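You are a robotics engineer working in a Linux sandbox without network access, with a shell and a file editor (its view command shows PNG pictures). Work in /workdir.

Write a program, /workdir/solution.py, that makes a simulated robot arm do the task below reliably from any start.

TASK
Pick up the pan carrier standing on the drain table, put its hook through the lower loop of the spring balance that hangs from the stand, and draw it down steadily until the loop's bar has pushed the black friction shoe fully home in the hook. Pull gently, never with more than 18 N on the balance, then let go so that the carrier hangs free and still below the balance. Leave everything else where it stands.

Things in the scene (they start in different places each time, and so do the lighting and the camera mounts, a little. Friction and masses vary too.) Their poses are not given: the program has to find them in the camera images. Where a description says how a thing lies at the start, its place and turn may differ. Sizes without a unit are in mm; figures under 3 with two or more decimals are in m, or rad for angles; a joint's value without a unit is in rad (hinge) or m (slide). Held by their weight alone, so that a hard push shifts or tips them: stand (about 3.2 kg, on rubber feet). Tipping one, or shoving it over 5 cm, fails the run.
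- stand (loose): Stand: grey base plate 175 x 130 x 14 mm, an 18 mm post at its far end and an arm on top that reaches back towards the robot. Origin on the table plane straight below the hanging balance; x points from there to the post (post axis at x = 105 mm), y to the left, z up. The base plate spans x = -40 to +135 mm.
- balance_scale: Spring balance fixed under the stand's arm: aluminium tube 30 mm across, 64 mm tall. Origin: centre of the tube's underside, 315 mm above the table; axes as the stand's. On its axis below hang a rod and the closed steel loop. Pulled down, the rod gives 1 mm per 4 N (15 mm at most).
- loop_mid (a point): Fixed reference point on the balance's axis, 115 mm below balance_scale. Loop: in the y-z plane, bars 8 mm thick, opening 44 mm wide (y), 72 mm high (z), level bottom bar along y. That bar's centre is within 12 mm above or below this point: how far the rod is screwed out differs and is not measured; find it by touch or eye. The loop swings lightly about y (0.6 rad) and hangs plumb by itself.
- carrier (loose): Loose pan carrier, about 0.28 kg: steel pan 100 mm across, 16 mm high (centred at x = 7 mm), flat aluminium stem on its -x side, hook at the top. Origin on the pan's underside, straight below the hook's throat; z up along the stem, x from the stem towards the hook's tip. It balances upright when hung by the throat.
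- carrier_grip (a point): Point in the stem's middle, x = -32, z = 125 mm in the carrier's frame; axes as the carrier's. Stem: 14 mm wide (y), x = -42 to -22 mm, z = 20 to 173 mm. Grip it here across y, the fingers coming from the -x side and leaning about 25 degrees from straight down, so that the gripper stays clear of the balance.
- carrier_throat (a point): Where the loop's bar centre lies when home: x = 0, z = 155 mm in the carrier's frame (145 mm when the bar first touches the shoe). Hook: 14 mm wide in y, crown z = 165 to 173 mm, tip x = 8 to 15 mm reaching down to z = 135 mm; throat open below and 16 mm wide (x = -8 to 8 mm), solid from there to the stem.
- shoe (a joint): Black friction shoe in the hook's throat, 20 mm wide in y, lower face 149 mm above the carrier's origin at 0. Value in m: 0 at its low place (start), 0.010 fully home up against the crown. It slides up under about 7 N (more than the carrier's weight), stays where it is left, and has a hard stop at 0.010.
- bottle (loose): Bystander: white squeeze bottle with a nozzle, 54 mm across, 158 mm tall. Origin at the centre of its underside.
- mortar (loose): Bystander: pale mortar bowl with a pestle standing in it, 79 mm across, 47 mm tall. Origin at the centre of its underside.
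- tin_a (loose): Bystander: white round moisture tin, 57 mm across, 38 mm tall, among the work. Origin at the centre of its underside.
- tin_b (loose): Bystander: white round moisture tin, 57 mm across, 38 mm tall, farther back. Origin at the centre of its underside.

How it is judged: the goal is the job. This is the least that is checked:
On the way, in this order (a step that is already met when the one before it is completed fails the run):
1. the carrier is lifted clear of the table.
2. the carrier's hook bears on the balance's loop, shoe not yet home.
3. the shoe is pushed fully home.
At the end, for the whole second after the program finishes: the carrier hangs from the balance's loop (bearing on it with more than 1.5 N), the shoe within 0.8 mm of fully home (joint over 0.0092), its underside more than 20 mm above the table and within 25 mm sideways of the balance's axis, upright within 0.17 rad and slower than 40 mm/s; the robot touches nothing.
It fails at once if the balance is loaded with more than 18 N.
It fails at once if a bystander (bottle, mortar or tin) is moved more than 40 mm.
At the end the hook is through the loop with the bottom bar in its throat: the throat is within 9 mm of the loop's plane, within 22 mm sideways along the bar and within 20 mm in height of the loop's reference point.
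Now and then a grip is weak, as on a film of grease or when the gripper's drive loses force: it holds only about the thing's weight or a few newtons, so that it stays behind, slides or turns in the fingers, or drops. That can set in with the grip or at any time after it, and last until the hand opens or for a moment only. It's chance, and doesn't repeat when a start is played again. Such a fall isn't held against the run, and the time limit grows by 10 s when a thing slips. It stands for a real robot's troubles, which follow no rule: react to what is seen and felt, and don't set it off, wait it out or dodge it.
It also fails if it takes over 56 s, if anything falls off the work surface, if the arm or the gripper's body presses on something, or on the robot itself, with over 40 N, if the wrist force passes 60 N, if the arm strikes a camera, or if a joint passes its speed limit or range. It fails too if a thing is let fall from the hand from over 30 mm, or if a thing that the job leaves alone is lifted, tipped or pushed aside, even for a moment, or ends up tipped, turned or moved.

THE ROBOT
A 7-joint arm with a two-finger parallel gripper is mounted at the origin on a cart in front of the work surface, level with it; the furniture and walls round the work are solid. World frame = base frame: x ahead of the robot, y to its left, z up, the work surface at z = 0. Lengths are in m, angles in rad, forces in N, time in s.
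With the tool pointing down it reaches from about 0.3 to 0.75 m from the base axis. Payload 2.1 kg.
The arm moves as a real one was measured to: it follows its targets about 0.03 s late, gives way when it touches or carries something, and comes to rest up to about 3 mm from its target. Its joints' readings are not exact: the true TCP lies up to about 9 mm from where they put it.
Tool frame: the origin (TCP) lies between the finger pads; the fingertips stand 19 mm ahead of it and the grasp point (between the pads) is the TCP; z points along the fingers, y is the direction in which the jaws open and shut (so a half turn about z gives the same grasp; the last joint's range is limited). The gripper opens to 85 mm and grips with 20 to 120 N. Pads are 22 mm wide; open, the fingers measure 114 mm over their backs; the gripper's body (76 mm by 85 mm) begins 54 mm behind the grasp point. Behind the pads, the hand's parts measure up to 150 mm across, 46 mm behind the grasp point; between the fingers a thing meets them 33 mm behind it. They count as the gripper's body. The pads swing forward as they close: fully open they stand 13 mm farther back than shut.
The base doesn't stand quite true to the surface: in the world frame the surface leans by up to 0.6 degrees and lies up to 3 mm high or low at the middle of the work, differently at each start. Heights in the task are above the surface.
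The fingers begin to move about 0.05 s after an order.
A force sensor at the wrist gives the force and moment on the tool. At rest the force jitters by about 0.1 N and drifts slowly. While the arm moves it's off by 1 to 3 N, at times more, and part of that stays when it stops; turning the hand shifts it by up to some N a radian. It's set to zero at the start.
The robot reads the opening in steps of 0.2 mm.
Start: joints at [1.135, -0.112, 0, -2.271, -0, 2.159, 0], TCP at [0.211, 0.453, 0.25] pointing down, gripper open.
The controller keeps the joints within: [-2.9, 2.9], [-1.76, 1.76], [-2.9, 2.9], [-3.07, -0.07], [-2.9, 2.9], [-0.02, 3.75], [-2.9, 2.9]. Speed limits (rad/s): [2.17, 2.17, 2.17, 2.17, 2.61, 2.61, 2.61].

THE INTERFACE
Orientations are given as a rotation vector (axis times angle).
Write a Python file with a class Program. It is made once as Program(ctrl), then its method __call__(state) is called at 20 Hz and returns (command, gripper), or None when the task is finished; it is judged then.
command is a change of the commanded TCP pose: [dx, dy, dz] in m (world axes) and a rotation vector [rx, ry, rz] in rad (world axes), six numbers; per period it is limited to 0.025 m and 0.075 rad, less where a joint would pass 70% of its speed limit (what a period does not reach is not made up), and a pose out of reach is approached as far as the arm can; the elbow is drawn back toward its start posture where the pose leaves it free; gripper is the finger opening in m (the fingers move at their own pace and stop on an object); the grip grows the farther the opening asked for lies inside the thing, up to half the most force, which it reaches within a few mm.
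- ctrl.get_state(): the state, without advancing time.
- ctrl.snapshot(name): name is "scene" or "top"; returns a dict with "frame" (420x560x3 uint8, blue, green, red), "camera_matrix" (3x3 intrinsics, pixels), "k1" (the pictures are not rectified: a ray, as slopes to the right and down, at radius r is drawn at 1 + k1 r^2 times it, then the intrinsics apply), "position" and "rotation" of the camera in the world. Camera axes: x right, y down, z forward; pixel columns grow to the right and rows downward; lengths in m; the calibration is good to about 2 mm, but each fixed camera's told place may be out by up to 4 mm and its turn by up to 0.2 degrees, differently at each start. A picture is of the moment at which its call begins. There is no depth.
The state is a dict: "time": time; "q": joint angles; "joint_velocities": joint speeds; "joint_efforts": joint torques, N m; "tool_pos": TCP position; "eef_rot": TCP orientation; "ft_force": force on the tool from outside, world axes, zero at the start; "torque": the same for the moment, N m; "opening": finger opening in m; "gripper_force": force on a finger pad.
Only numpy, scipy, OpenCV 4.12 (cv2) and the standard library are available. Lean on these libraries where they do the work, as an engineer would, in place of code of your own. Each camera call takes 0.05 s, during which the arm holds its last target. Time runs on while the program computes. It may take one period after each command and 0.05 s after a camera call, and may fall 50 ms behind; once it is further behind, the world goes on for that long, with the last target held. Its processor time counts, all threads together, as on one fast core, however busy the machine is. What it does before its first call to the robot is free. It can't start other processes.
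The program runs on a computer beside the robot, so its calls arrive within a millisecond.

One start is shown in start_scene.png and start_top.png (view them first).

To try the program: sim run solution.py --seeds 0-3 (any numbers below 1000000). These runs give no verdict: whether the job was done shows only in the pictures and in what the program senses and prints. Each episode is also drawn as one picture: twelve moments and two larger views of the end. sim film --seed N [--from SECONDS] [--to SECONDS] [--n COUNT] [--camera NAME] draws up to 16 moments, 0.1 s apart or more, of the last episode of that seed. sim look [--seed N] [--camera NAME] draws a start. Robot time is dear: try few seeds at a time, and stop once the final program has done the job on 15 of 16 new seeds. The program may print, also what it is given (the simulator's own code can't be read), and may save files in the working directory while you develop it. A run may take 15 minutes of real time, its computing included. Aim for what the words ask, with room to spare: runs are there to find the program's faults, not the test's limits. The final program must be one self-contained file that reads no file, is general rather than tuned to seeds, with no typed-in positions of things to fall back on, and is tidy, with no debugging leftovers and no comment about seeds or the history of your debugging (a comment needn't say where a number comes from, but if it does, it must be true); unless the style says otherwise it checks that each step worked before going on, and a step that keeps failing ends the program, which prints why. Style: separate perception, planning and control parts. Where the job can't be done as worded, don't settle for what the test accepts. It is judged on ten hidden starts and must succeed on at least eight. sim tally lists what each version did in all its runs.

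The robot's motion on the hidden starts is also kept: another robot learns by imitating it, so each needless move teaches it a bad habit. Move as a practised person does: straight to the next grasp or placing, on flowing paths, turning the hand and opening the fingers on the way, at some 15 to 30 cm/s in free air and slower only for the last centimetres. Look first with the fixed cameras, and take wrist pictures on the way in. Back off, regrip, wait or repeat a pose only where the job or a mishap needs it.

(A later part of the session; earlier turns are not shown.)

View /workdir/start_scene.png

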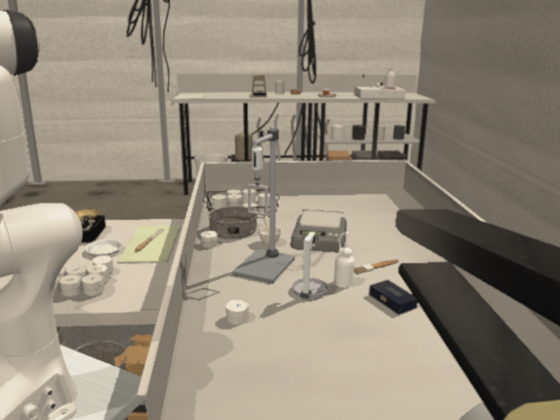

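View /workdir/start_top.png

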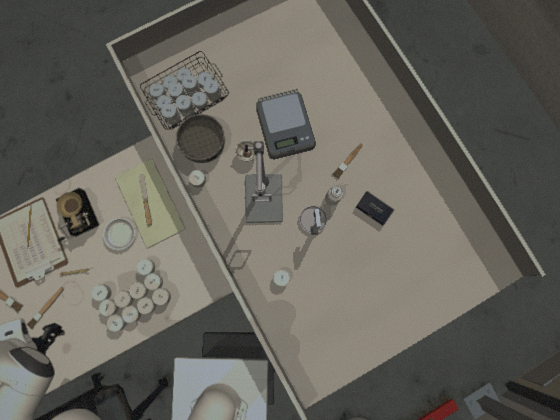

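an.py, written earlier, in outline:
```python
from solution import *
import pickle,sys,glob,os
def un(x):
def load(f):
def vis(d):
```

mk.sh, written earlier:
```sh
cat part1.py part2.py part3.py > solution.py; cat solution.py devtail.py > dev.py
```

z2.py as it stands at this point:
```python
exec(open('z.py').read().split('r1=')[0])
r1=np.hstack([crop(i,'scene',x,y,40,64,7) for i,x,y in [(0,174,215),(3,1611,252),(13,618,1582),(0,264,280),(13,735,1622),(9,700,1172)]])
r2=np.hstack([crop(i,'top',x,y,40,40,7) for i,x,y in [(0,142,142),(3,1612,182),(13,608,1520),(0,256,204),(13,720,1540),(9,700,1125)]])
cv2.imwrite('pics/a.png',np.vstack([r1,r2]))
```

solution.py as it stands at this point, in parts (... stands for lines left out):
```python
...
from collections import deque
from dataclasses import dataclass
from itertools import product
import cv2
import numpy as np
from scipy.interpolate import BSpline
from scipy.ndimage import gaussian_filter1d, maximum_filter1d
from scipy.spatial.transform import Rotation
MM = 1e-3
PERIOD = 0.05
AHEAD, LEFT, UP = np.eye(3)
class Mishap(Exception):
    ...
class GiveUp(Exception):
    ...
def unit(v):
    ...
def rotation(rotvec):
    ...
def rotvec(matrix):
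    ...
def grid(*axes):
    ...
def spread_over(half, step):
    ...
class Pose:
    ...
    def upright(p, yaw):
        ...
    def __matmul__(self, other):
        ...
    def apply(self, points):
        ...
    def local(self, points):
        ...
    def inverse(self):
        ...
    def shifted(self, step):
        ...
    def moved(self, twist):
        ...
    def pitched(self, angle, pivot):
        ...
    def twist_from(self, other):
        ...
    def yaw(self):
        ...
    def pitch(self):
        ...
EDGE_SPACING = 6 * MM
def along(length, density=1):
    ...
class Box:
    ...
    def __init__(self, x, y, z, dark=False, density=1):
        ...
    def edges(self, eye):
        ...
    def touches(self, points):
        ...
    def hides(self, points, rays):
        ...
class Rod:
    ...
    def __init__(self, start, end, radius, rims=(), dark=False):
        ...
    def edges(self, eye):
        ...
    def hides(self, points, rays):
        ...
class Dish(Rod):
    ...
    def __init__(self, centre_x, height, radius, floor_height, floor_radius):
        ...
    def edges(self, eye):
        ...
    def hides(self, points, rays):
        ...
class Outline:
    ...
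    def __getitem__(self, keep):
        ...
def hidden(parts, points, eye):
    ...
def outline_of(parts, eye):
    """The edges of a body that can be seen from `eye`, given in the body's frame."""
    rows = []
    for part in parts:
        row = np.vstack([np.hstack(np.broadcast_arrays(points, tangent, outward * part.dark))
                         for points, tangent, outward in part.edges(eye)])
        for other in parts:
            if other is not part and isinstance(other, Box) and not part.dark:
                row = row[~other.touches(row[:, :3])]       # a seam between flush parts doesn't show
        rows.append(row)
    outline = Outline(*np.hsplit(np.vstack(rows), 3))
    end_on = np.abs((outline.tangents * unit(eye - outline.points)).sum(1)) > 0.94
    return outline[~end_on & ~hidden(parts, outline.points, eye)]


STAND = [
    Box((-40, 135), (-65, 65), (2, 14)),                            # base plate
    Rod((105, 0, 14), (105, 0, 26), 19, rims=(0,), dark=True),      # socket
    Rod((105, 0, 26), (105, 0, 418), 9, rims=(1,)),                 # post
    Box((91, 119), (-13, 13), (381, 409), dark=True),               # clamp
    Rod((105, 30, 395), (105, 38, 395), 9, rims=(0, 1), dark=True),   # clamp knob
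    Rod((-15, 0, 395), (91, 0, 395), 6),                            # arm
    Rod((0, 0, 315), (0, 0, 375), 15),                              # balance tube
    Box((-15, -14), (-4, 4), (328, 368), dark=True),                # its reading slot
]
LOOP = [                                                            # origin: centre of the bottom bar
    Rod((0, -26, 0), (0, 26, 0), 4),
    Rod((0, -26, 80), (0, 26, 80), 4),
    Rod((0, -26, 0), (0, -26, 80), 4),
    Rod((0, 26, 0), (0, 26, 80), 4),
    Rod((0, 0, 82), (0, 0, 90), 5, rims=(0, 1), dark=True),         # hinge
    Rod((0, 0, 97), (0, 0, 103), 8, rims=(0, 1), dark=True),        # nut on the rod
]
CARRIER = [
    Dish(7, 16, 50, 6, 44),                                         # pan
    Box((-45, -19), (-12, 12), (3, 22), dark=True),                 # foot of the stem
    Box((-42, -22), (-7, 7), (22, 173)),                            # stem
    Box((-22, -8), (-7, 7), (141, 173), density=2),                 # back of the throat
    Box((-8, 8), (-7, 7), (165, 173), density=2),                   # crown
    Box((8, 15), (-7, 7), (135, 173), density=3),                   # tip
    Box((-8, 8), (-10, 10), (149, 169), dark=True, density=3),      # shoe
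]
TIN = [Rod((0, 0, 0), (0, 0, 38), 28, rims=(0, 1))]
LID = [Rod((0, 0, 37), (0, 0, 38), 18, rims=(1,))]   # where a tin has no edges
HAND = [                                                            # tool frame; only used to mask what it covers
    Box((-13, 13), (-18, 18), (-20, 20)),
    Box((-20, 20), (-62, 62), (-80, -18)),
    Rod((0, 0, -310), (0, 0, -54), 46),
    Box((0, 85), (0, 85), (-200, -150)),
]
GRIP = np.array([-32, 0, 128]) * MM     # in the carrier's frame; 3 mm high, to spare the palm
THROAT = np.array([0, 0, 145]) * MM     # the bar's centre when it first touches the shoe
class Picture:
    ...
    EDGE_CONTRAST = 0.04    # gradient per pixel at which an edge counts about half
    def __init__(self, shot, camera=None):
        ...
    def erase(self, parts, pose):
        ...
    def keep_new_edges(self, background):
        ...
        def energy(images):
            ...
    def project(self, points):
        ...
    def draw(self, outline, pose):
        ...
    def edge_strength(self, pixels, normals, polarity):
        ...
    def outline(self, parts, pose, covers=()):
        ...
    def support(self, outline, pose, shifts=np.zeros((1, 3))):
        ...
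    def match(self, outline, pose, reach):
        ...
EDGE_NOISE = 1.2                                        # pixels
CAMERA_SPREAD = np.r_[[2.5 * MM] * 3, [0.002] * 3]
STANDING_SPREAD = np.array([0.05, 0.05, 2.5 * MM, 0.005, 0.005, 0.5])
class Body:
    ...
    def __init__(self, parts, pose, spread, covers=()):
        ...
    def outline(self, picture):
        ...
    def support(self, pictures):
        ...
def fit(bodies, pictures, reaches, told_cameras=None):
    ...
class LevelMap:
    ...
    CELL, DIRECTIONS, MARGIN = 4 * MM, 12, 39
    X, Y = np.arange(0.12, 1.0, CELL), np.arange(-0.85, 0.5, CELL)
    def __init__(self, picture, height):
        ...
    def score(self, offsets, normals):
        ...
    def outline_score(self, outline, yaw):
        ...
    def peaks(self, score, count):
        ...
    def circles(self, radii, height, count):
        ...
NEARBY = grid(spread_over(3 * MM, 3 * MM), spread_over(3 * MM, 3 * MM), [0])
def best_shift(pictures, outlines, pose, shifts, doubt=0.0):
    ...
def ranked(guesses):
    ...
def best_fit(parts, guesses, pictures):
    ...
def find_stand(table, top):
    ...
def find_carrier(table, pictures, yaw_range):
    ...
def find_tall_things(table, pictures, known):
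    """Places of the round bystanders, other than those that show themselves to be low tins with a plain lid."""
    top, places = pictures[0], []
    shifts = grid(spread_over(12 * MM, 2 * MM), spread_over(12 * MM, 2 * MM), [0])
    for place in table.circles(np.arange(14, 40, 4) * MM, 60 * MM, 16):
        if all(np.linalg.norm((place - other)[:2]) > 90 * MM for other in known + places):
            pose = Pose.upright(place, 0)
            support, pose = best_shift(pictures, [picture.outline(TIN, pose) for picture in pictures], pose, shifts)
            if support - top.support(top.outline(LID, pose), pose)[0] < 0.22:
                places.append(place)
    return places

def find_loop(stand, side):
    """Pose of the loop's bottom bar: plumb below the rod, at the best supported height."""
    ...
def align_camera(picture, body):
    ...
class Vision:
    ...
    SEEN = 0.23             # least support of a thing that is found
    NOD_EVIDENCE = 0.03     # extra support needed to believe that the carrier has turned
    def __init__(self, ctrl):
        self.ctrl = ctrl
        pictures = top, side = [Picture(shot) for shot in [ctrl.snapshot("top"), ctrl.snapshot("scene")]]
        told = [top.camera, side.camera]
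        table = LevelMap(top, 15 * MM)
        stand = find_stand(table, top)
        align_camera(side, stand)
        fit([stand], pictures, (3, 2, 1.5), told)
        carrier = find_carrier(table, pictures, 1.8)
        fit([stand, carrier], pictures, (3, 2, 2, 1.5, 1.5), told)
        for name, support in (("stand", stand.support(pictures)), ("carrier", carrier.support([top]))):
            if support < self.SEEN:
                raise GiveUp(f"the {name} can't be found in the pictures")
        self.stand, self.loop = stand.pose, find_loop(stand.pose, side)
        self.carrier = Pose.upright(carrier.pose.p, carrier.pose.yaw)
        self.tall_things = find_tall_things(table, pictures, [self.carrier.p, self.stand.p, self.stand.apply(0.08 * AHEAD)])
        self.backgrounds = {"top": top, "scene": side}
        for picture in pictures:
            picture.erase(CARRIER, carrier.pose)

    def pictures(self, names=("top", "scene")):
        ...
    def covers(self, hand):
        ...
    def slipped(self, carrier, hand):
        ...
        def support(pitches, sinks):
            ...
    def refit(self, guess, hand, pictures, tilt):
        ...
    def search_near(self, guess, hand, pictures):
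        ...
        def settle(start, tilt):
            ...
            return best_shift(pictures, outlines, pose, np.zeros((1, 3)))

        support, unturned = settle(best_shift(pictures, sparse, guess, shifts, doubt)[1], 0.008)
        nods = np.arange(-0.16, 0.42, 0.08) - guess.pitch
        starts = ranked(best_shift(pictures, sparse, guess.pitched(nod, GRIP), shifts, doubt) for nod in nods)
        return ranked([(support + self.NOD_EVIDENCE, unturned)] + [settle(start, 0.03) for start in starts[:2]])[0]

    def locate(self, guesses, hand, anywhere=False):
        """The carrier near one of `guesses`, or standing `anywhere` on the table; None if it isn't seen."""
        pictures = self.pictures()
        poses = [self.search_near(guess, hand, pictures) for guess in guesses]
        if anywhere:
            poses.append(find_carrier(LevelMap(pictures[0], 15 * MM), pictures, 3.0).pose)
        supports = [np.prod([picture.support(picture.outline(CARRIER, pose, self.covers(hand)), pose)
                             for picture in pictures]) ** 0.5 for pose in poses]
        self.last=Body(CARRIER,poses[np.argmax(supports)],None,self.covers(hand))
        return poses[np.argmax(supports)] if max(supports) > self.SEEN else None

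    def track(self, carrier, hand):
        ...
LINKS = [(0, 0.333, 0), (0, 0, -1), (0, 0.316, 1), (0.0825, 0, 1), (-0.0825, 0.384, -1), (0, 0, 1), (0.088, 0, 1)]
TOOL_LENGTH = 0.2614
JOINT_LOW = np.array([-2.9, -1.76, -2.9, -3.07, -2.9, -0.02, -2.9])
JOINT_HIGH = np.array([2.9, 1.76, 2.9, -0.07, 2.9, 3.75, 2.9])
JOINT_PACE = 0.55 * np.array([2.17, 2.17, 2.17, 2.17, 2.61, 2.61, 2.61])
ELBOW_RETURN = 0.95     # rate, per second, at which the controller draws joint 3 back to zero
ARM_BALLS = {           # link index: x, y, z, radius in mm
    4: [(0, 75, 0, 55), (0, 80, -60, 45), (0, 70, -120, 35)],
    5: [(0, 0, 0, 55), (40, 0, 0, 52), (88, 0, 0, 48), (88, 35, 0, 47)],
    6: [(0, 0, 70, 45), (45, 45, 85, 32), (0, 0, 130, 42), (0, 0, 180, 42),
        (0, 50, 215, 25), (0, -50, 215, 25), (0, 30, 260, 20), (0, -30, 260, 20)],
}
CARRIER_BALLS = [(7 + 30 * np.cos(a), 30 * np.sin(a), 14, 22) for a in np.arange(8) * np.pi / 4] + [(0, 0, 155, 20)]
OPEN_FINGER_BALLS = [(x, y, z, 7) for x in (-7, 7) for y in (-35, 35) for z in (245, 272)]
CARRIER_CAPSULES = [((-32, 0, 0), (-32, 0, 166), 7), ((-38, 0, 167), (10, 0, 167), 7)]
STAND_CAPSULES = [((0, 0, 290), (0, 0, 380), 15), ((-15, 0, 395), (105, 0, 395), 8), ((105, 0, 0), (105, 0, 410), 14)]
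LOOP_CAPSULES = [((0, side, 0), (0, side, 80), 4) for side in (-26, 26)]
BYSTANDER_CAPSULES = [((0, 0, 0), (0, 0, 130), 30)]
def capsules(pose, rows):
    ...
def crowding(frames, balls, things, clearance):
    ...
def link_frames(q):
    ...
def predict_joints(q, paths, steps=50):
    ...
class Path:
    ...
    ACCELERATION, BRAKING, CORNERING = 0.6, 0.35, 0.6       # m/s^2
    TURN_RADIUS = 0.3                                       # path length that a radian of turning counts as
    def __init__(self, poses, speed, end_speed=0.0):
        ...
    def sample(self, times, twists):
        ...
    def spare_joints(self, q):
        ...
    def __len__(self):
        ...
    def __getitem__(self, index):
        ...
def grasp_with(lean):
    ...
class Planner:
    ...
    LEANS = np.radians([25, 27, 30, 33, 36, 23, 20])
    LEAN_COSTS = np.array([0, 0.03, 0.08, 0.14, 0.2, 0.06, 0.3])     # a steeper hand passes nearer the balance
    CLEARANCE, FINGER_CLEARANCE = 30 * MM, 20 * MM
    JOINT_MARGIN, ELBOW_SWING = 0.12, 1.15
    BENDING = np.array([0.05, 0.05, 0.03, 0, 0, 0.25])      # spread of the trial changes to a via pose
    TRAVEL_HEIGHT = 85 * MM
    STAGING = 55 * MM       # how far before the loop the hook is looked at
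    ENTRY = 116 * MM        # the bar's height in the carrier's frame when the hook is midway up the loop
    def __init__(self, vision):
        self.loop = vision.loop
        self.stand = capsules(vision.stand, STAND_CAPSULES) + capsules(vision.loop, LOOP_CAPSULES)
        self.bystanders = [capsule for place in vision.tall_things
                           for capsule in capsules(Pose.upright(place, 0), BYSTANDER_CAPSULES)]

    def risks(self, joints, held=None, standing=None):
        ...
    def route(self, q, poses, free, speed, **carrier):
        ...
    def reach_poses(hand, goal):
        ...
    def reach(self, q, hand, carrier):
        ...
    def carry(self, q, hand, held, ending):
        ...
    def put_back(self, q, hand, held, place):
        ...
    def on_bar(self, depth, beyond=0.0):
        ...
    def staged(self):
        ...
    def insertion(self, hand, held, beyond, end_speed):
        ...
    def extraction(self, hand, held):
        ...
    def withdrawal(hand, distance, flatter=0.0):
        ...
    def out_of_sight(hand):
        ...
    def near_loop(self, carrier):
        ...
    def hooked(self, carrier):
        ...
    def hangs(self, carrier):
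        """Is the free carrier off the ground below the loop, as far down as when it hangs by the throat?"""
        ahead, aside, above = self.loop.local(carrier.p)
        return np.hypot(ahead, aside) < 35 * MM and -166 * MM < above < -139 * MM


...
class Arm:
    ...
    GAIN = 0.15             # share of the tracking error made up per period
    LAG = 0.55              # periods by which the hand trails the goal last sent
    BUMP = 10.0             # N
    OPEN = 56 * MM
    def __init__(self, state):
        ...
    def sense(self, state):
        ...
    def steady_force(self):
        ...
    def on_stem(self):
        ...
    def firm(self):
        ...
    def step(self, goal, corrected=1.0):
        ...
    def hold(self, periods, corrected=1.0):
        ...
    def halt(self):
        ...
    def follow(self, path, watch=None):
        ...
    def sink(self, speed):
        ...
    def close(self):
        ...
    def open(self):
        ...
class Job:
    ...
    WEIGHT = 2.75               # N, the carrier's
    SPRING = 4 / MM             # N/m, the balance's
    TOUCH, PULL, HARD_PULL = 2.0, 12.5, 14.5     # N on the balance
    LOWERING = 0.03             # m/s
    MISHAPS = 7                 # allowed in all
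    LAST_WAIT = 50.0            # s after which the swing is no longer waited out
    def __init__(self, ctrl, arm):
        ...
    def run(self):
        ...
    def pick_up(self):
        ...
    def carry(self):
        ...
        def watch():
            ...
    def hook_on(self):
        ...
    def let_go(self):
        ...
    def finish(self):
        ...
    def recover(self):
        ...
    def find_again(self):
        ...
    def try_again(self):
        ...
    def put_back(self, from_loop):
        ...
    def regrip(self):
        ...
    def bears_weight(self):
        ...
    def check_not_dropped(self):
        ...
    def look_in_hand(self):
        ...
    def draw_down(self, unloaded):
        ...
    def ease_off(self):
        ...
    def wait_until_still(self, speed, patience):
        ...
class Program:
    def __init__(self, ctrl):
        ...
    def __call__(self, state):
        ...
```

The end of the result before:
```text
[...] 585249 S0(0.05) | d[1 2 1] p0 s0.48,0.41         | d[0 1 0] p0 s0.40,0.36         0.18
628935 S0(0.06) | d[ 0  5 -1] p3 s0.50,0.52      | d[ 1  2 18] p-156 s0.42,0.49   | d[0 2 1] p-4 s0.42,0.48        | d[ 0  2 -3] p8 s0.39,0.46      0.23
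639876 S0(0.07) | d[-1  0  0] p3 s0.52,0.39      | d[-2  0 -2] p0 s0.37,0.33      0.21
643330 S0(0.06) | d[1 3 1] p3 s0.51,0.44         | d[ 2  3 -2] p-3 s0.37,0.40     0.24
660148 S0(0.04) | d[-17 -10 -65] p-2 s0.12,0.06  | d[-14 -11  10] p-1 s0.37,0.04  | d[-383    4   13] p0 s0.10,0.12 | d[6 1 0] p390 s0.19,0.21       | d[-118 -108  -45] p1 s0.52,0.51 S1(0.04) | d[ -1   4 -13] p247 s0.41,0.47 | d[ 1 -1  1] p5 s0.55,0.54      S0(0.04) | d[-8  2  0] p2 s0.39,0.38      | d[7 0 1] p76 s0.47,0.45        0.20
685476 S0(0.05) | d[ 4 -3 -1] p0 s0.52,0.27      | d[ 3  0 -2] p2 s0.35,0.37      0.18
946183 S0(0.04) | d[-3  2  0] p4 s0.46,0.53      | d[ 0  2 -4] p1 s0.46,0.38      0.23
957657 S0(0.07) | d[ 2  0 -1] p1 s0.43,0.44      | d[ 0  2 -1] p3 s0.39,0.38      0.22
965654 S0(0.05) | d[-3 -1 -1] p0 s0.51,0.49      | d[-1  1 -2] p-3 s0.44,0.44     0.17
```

```bash
cd /workdir && python3 - <<'E'
import re
s=open('part2.py').read()
old=s[s.index("        supports = [np.prod("):s.index("        return poses[np.argmax(supports)] if")]
s=s.replace(old,"        supports = [self.joint_support(pose, hand, pictures) for pose in poses]\n")
s=s.replace('''    def locate(self, guesses''','''    def joint_support(self, carrier, hand, pictures):
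        """Geometric mean over the pictures; one in which the carrier is mostly hidden counts for less."""
        outlines = [picture.outline(CARRIER, carrier, self.covers(hand)) for picture in pictures]
        supports = np.concatenate([picture.support(outline, carrier) for picture, outline in zip(pictures, outlines)])
        weights = np.clip([len(outline.points) for outline in outlines], 1, 50)
        return np.exp(np.average(np.log(supports + 1e-3), weights=weights))

    def locate(self, guesses''')
s=s.replace("    return places\n\ndef find_loop","    return places\n\n\ndef find_loop")
s=s.replace('''        self.tall_things = find_tall_things(table, pictures, [self.carrier.p, self.stand.p, self.stand.apply(0.08 * AHEAD)])
''','''        known = [self.carrier.p, self.stand.p, self.stand.apply(0.08 * AHEAD)]
        self.tall_things = find_tall_things(table, pictures, known)
''')
s=s.replace('''        self.loop = vision.loop
''','''        self.loop, self.plate = vision.loop, vision.stand.apply(14 * MM * UP)
''')
s=s.replace('''        """Is the free carrier off the ground below the loop, as far down as when it hangs by the throat?"""
        ahead, aside, above = self.loop.local(carrier.p)
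        return np.hypot(ahead, aside) < 35 * MM and -166 * MM < above < -139 * MM
''','''        """Is the free carrier below the loop, and nearer to hanging by the throat than to standing on the plate?"""
        ahead, aside, above = self.loop.local(carrier.p)
        lowest = (self.loop.local(self.plate)[2] - 155 * MM) / 2
        return np.hypot(ahead, aside) < 35 * MM and lowest < above < -139 * MM
''')
open('part2.py','w').write(s)
s=open('part1.py').read()
s=s.replace("LID = [Rod((0, 0, 37), (0, 0, 38), 18, rims=(1,))]   # where a tin has no edges","LID = [Rod((0, 0, 37), (0, 0, 38), 18, rims=(1,))]                  # a ring on a tin's lid, where no edge should show")
s=s.replace("    Rod((105, 30, 395), (105, 38, 395), 9, rims=(0, 1), dark=True),   # clamp knob","    Rod((105, 30, 395), (105, 38, 395), 9, (0, 1), dark=True),      # clamp knob")
open('part1.py','w').write(s)
E
sh mk.sh; python3 -m pyflakes solution.py 2>&1 | head; python3 -m pycodestyle --max-line-length=120 solution.py 2>&1 | head; awk 'length>120{print FILENAME": "FNR}' solution.py; grep -n "seed\|DBG\|debug\|print\|open(\|\.s *=\|\.g *=" solution.py
python3 - <<'E'
import ast,re
s=open('/workdir/solution.py').read()
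names=set()
for n in ast.walk(ast.parse(s)):
    if isinstance(n,(ast.FunctionDef,ast.ClassDef)): names.add(n.name)
    if isinstance(n,ast.Name) and isinstance(n.ctx,ast.Store): names.add(n.id)
    if isinstance(n,ast.Attribute) and isinstance(n.ctx,ast.Store): names.add(n.attr)
    if isinstance(n,ast.alias): names.add(n.asname or n.name)
print([n for n in names if len(re.findall(r'\b'+n+r'\b',s))<2])
E
cat > t14.py <<'E'
from an import *
class C:
    def snapshot(s,n): return s.d[n]
for f in sorted(glob.glob('logs/*.pk')):
    d=load(f); c=C(); c.d={s[0]:s[2] for s in d['shots'][:2]}; v=Vision(c); o=f[5:11]; P=Planner(v)
    for name,k,a,kw,r in d['calls']:
        if name=='locate':
            c.d={s[0]:s[2] for s in d['shots'][k:k+2]}; x=v.locate(*a,**kw)
            o+=' | None' if x is None else ' | %.2f h%d'%(v.joint_support(x,a[1],v.pictures()),P.hangs(x))
    print(o)
E
python3 t14.py
```

```text
python3.13: No module named pycodestyle
954:    def open(self):
993:                print(f"{self.arm.time:.1f} s: {mishap}")
1051:        yield from arm.open()
1062:        print("The carrier hangs from the balance with its shoe home.")
1083:        yield from arm.open()
1218:            print(f"Stopped: {reason}.")
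['__len__', '__matmul__', '__call__', 'Program']
042247 | 0.39 h0 | 0.41 h1 | 0.35 h1 | 0.39 h0 | 0.40 h1
117730 | 0.29 h0 | 0.42 h0 | 0.31 h0 | 0.30 h0 | 0.32 h1 | 0.33 h1
202506 | 0.35 h0 | 0.28 h0 | 0.42 h0 | 0.35 h0 | 0.35 h1
257477 | 0.41 h0 | 0.33 h1
334906 | 0.33 h0 | 0.29 h1
360057 | 0.43 h0 | 0.40 h1 | 0.37 h1 | 0.38 h1
389383 | 0.45 h0 | 0.43 h0 | 0.37 h1
427608 | 0.43 h0 | 0.36 h1
505518 | 0.39 h0 | 0.42 h0 | 0.55 h0 | 0.55 h0 | 0.47 h0 | 0.34 h1
585249 | 0.45 h0 | 0.38 h1
628935 | 0.51 h0 | 0.46 h1 | 0.45 h1 | 0.43 h1
639876 | 0.45 h0 | 0.35 h1
643330 | 0.47 h0 | 0.39 h1
660148 | None | None | None | None | 0.51 h0 | 0.44 h0 | 0.54 h0 | 0.38 h0 | 0.46 h1
685476 | 0.37 h0 | 0.36 h1
946183 | 0.50 h0 | 0.42 h1
957657 | 0.44 h0 | 0.39 h1
965654 | 0.50 h0 | 0.44 h1
```

```bash
cd /workdir && sim run solution.py --seeds 100-103
```

```text
seed 100: ran (14.97 s, 0.82 s of it while the program computed)
  peaks (forces smoothed over 0.04 s; joint_speed as a share of its limit): {'wrist_N': 9.3, 'joint_speed': 0.57}
  printed:
    The carrier hangs from the balance with its shoe home.
seed 101: ran (15.6 s, 1.05 s of it while the program computed)
  peaks (forces smoothed over 0.04 s; joint_speed as a share of its limit): {'wrist_N': 8.77, 'joint_speed': 0.56}
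  printed:
    The carrier hangs from the balance with its shoe home.
seed 102: ran (15.15 s, 0.8 s of it while the program computed)
  peaks (forces smoothed over 0.04 s; joint_speed as a share of its limit): {'wrist_N': 8.96, 'joint_speed': 0.54}
  printed:
    The carrier hangs from the balance with its shoe home.
seed 103: ran (15.68 s, 0.83 s of it while the program computed)
  peaks (forces smoothed over 0.04 s; joint_speed as a share of its limit): {'wrist_N': 9.56, 'joint_speed': 0.63}
  printed:
    The carrier hangs from the balance with its shoe home.
seed 100 drawn, picture: /workdir/pics/film_45_100.png
seed 101 drawn, picture: /workdir/pics/film_45_101.png
seed 102 drawn, picture: /workdir/pics/film_45_102.png
seed 103 drawn, picture: /workdir/pics/film_45_103.png
4 run
```

View /workdir/pics/film_45_100.png

View /workdir/pics/film_45_103.png

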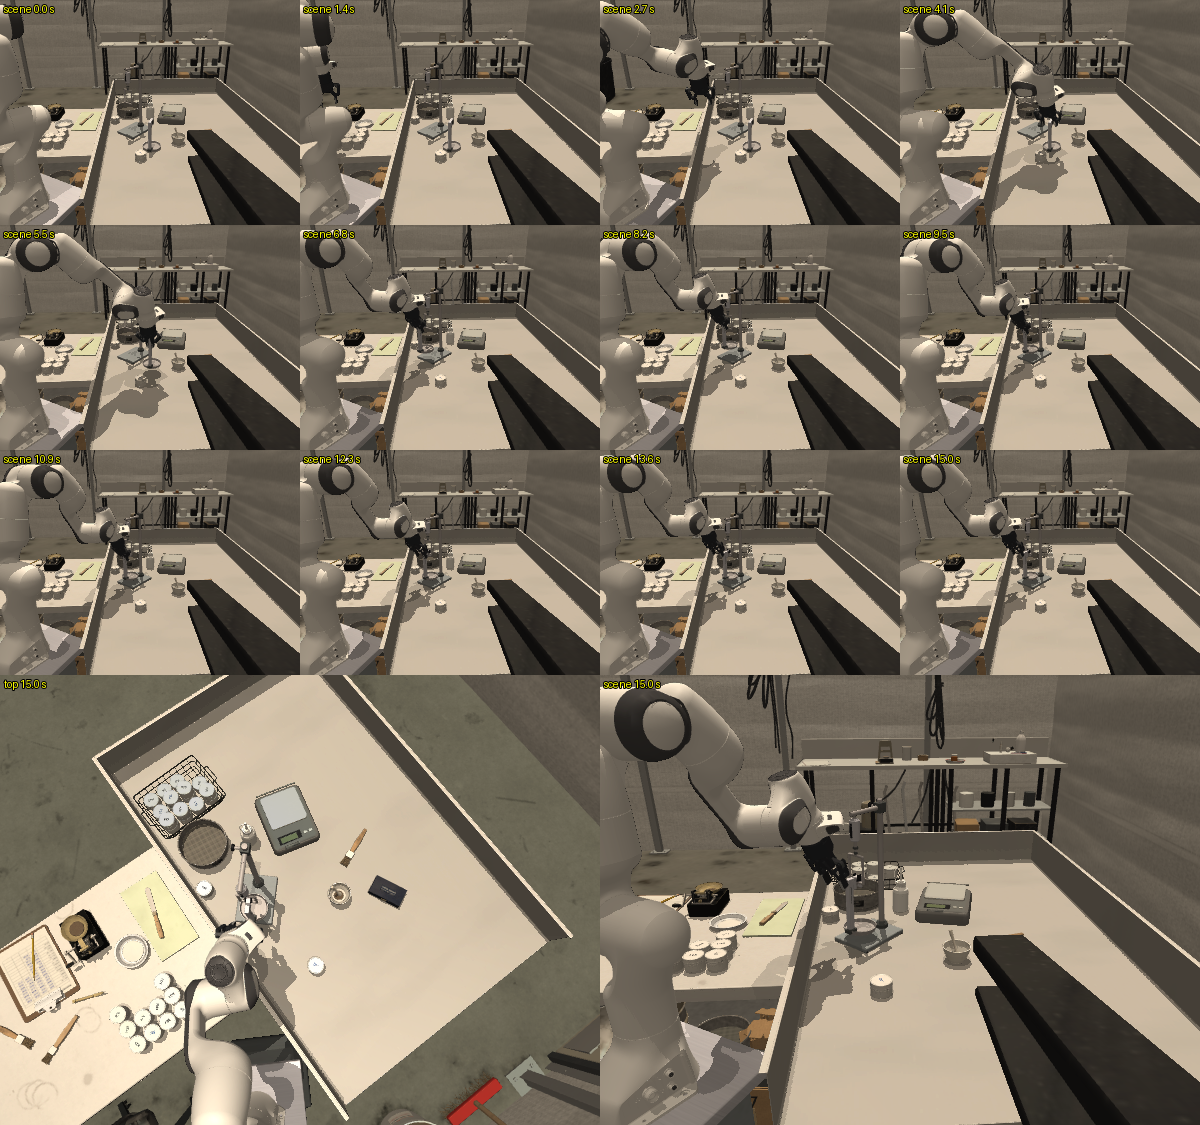

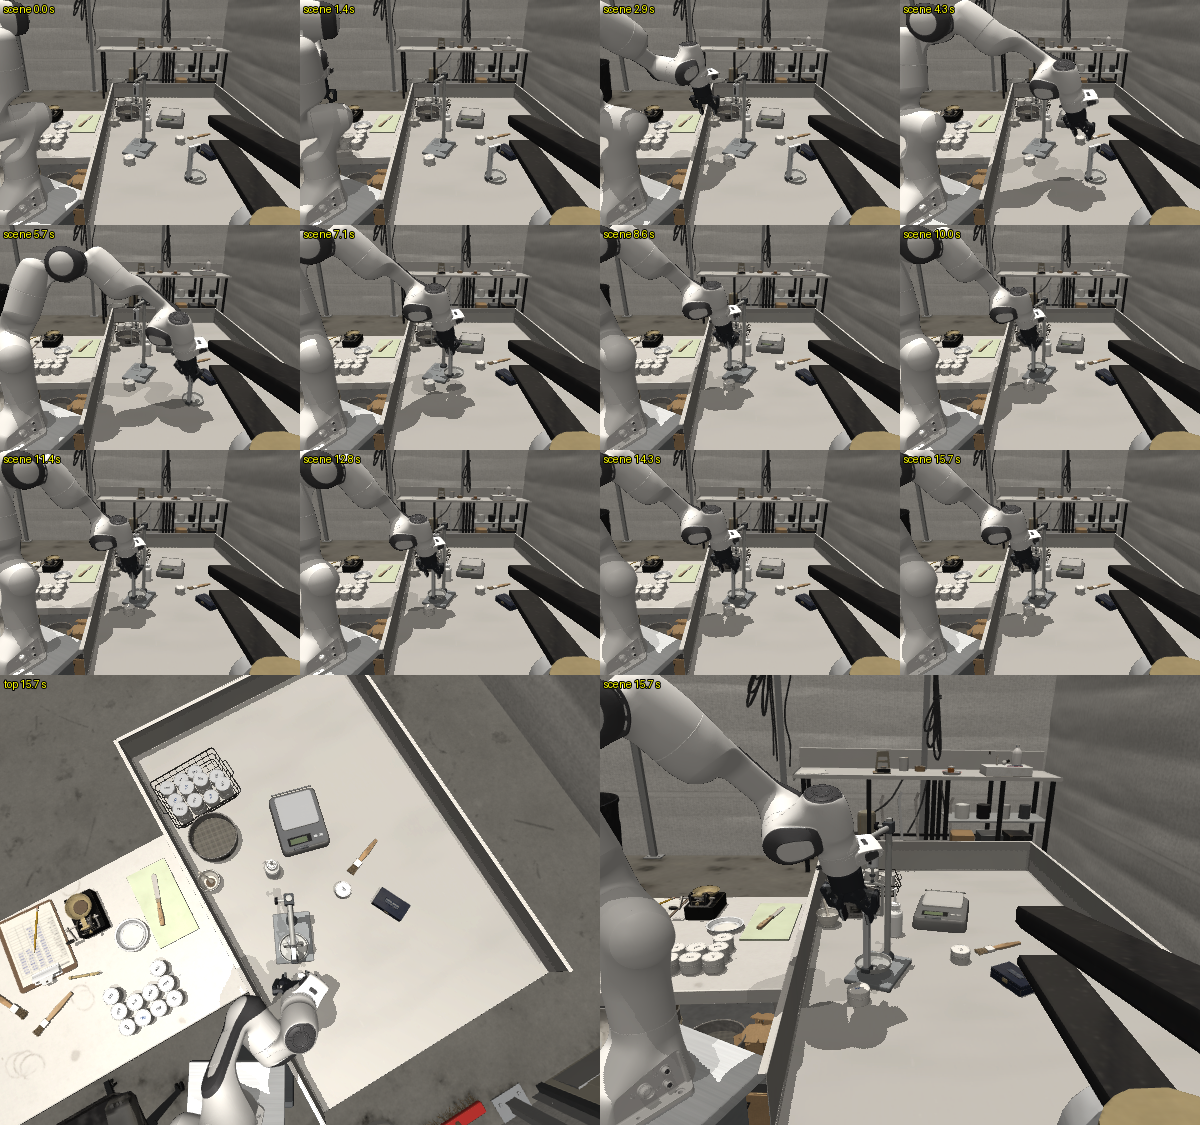

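```bash
cd /workdir && sim run solution.py --seeds 104-109
```

```text
seed 104: ran (15.52 s, 0.82 s of it while the program computed)
  peaks (forces smoothed over 0.04 s; joint_speed as a share of its limit): {'wrist_N': 9.83, 'joint_speed': 0.52}
  printed:
    The carrier hangs from the balance with its shoe home.
seed 105: ran (14.51 s, 0.81 s of it while the program computed)
  peaks (forces smoothed over 0.04 s; joint_speed as a share of its limit): {'wrist_N': 9.17, 'joint_speed': 0.54}
  printed:
    The carrier hangs from the balance with its shoe home.
seed 106: ran (15.86 s, 0.86 s of it while the program computed)
  peaks (forces smoothed over 0.04 s; joint_speed as a share of its limit): {'wrist_N': 9.6, 'joint_speed': 0.55}
  printed:
    The carrier hangs from the balance with its shoe home.
seed 107: ran (15.01 s, 0.76 s of it while the program computed)
  peaks (forces smoothed over 0.04 s; joint_speed as a share of its limit): {'wrist_N': 9.38, 'joint_speed': 0.56}
  printed:
    The carrier hangs from the balance with its shoe home.
seed 108: ran (15.1 s, 0.65 s of it while the program computed)
  peaks (forces smoothed over 0.04 s; joint_speed as a share of its limit): {'wrist_N': 8.84, 'joint_speed': 0.63}
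  printed:
    The carrier hangs from the balance with its shoe home.
seed 109: ran (15.52 s, 0.77 s of it while the program computed)
  peaks (forces smoothed over 0.04 s; joint_speed as a share of its limit): {'wrist_N': 9.4, 'joint_speed': 0.52}
  printed:
    The carrier hangs from the balance with its shoe home.
seed 104 drawn, picture: /workdir/pics/film_51_104.png
seed 105 drawn, picture: /workdir/pics/film_51_105.png
seed 106 drawn, picture: /workdir/pics/film_51_106.png
seed 107 drawn, picture: /workdir/pics/film_51_107.png
seed 108 drawn, picture: /workdir/pics/film_51_108.png
seed 109 drawn, picture: /workdir/pics/film_51_109.png
6 run
```

```bash
cd /workdir && sim run solution.py --seeds 110-115
```

```text
seed 110: ran (15.62 s, 0.77 s of it while the program computed)
  peaks (forces smoothed over 0.04 s; joint_speed as a share of its limit): {'wrist_N': 9.61, 'joint_speed': 0.55}
  printed:
    The carrier hangs from the balance with its shoe home.
seed 111: ran (15.21 s, 0.76 s of it while the program computed)
  peaks (forces smoothed over 0.04 s; joint_speed as a share of its limit): {'wrist_N': 9.26, 'joint_speed': 0.53}
  printed:
    The carrier hangs from the balance with its shoe home.
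seed 112: ran (14.67 s, 0.92 s of it while the program computed)
  peaks (forces smoothed over 0.04 s; joint_speed as a share of its limit): {'wrist_N': 9.53, 'joint_speed': 0.47}
  printed:
    The carrier hangs from the balance with its shoe home.
seed 113: ran (14.77 s, 0.78 s of it while the program computed)
  peaks (forces smoothed over 0.04 s; joint_speed as a share of its limit): {'wrist_N': 9.83, 'joint_speed': 0.53}
  printed:
    The carrier hangs from the balance with its shoe home.
seed 114: ran (14.97 s, 0.72 s of it while the program computed)
  peaks (forces smoothed over 0.04 s; joint_speed as a share of its limit): {'wrist_N': 9.57, 'joint_speed': 0.5}
  printed:
    The carrier hangs from the balance with its shoe home.
seed 115: ran (15.42 s, 0.72 s of it while the program computed)
  peaks (forces smoothed over 0.04 s; joint_speed as a share of its limit): {'wrist_N': 9.13, 'joint_speed': 0.34}
  printed:
    The carrier hangs from the balance with its shoe home.
seed 110 drawn, picture: /workdir/pics/film_57_110.png
seed 111 drawn, picture: /workdir/pics/film_57_111.png
seed 112 drawn, picture: /workdir/pics/film_57_112.png
seed 113 drawn, picture: /workdir/pics/film_57_113.png
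seed 114 drawn, picture: /workdir/pics/film_57_114.png
seed 115 drawn, picture: /workdir/pics/film_57_115.png
6 run
```

```bash
cd /workdir && python3 - <<'E'
import cv2,glob,numpy as np
T=[]
for s in range(100,116):
    a=cv2.imread(glob.glob(f'pics/film_*_{s}.png')[0]); t=cv2.resize(a[800:1030,770:970],None,fx=2.2,fy=2.2,interpolation=cv2.INTER_CUBIC)
    cv2.putText(t,str(s),(5,25),0,.8,(0,255,255),2); T.append(t)
cv2.imwrite('pics/a.png',np.vstack([np.hstack(T[i:i+4]) for i in range(0,16,4)]))
E
sim tally | tail -60
```

View /workdir/pics/a.png

```text
versions 1-7: 30 runs
version 8, fb.py: 1 runs, on seeds 4; peak wrist force 9 N, highest fall 0 mm, largest shift of a thing to be left alone 1 mm
version 9, fc.py: 1 runs, on seeds 5; peak wrist force 9 N, highest fall 0 mm, largest shift of a thing to be left alone 0 mm
version 10, dev.py: 1 runs, on seeds 14; peak wrist force 10 N, highest fall 0 mm, largest shift of a thing to be left alone 1 mm
version 11, fa.py: 1 runs, on seeds 9; peak wrist force 10 N, highest fall 37 mm, largest shift of a thing to be left alone 0 mm
version 12, fb.py: 1 runs, on seeds 4; peak wrist force 9 N, highest fall 0 mm, largest shift of a thing to be left alone 0 mm
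version 13, fc.py: 1 runs, on seeds 5; peak wrist force 11 N, highest fall 0 mm, largest shift of a thing to be left alone 0 mm
version 14, fa.py: 1 runs, on seeds 20; peak wrist force 10 N, highest fall 0 mm, largest shift of a thing to be left alone 0 mm
version 15, fc.py: 1 runs, on seeds 21; peak wrist force 10 N, highest fall 0 mm, largest shift of a thing to be left alone 0 mm
version 16, fd.py: 1 runs, on seeds 22; peak wrist force 10 N, highest fall 0 mm, largest shift of a thing to be left alone 1 mm
version 17, fe11.py: 1 runs, on seeds 23; peak wrist force 12 N, highest fall 0 mm, largest shift of a thing to be left alone 0 mm
version 18, fe-13.py: 1 runs, on seeds 24; peak wrist force 12 N, highest fall 0 mm, largest shift of a thing to be left alone 1 mm
version 19, solution.py as it stands: 16 runs, on seeds 100-115; peak wrist force 10 N, highest fall 0 mm, largest shift of a thing to be left alone 1 mm
```

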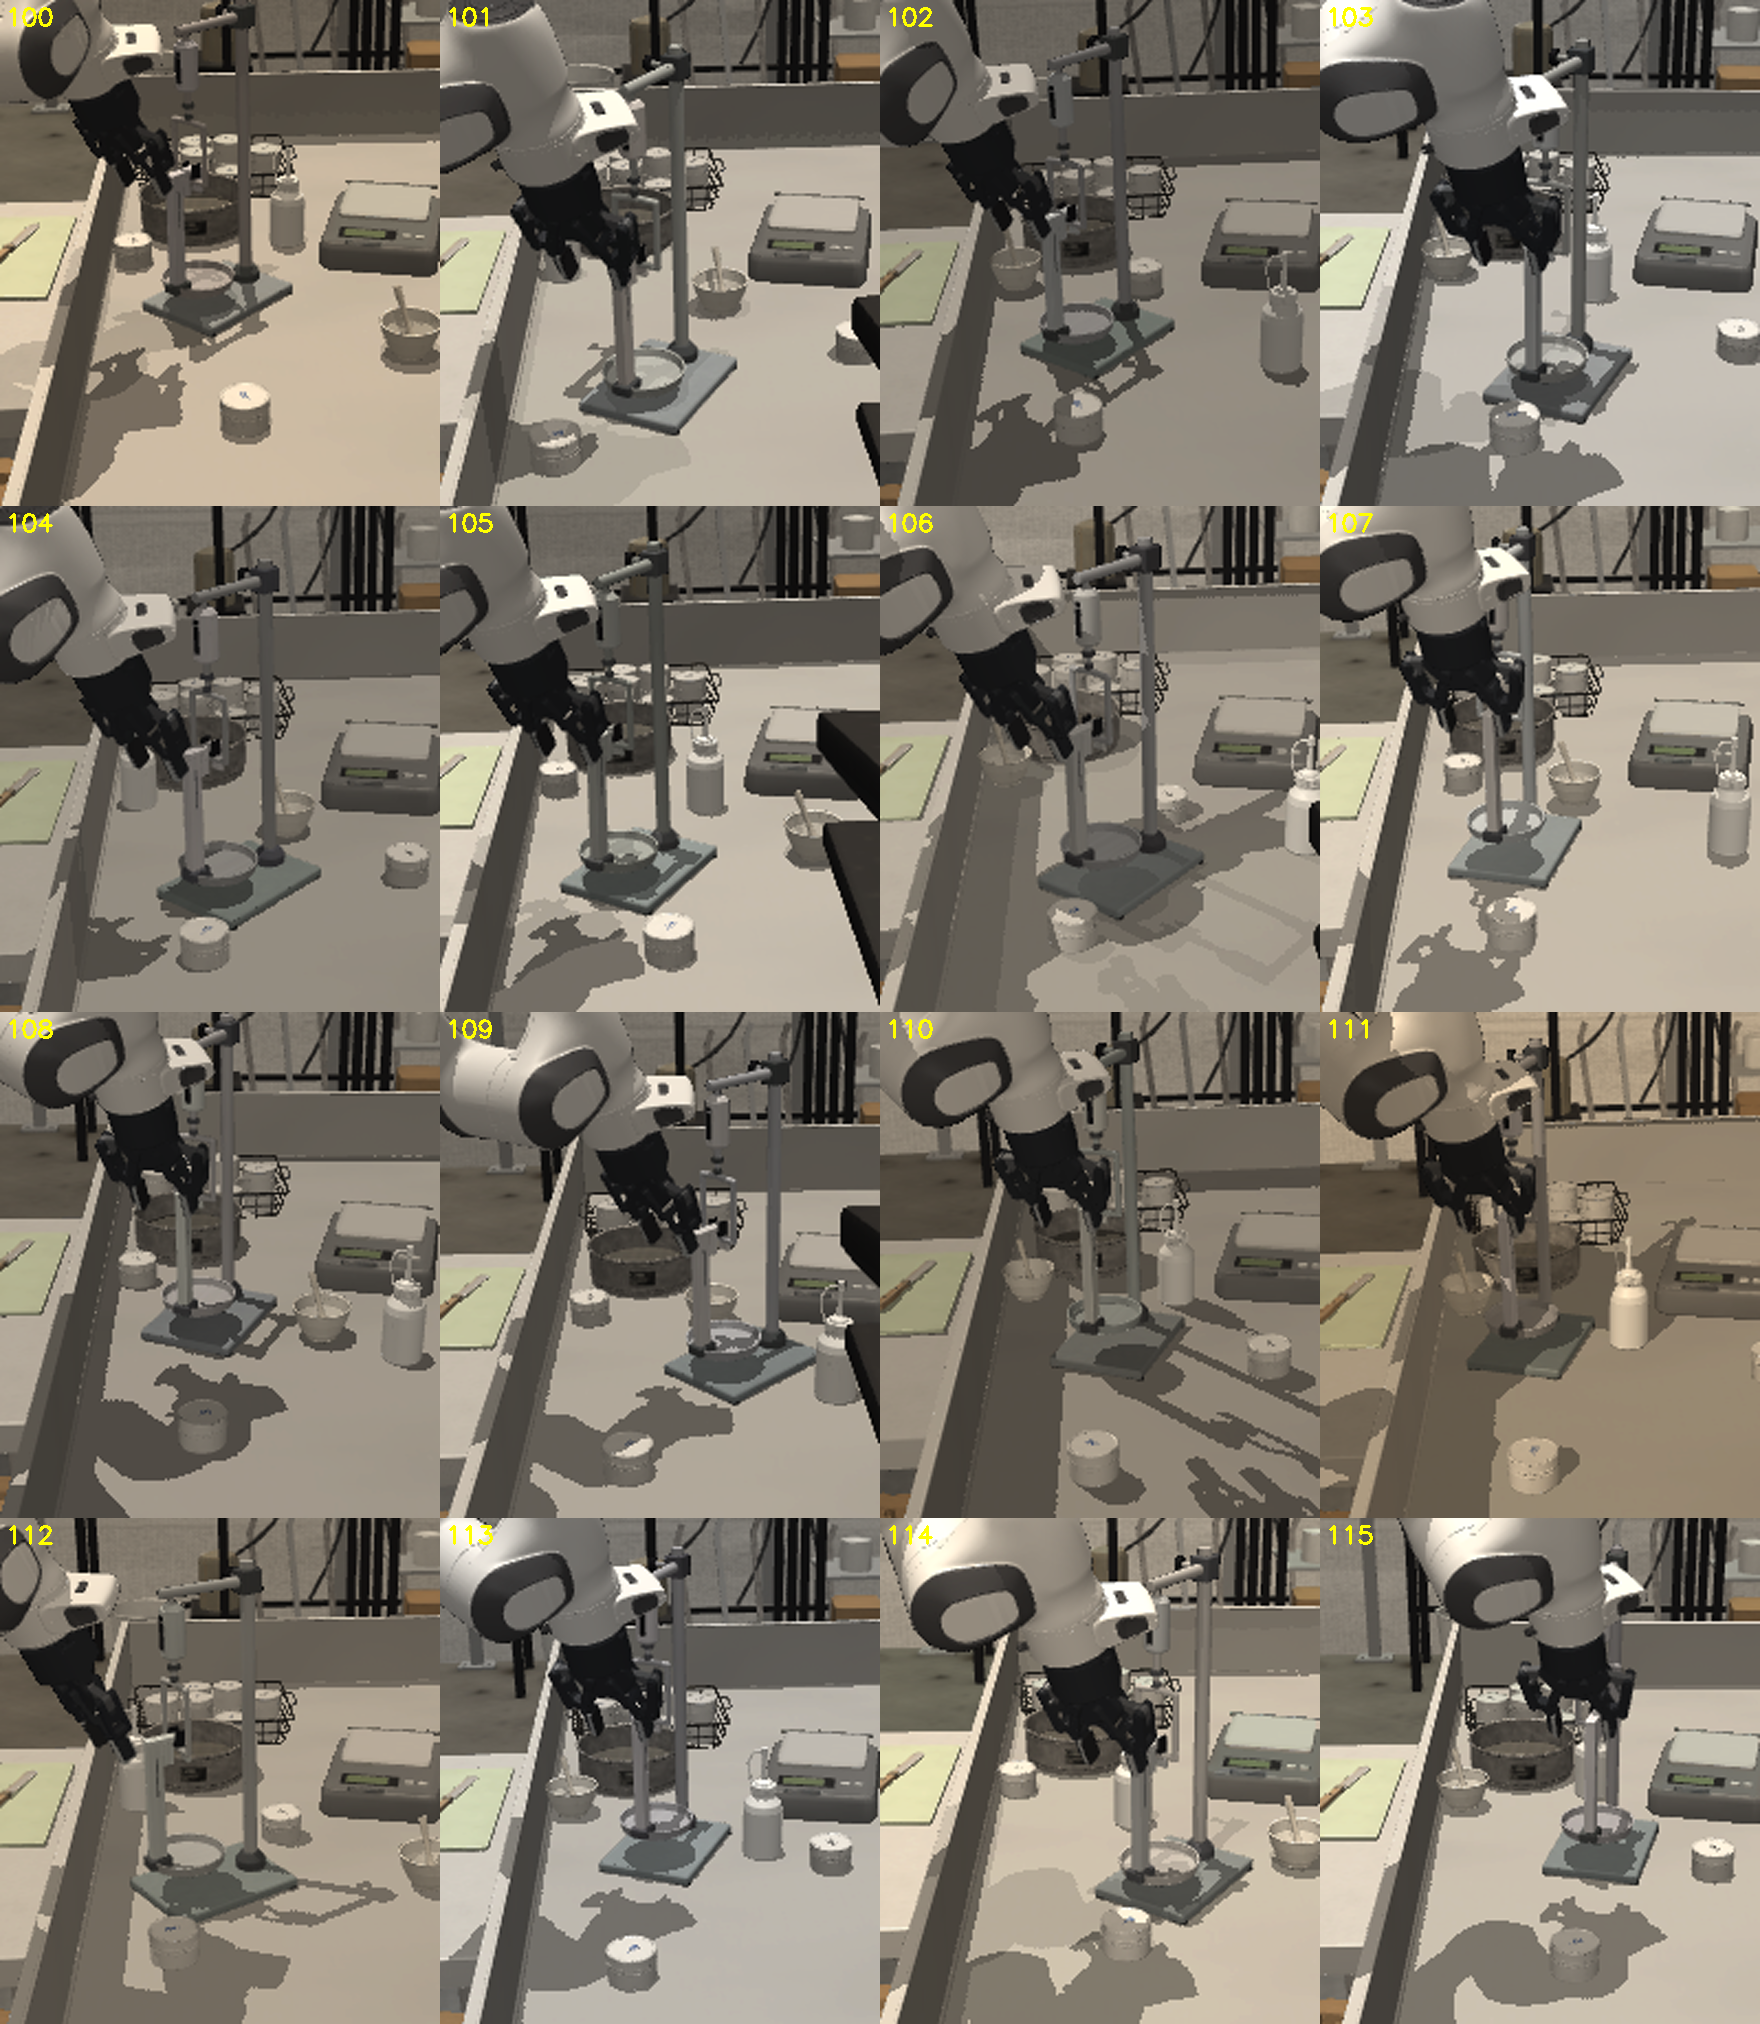

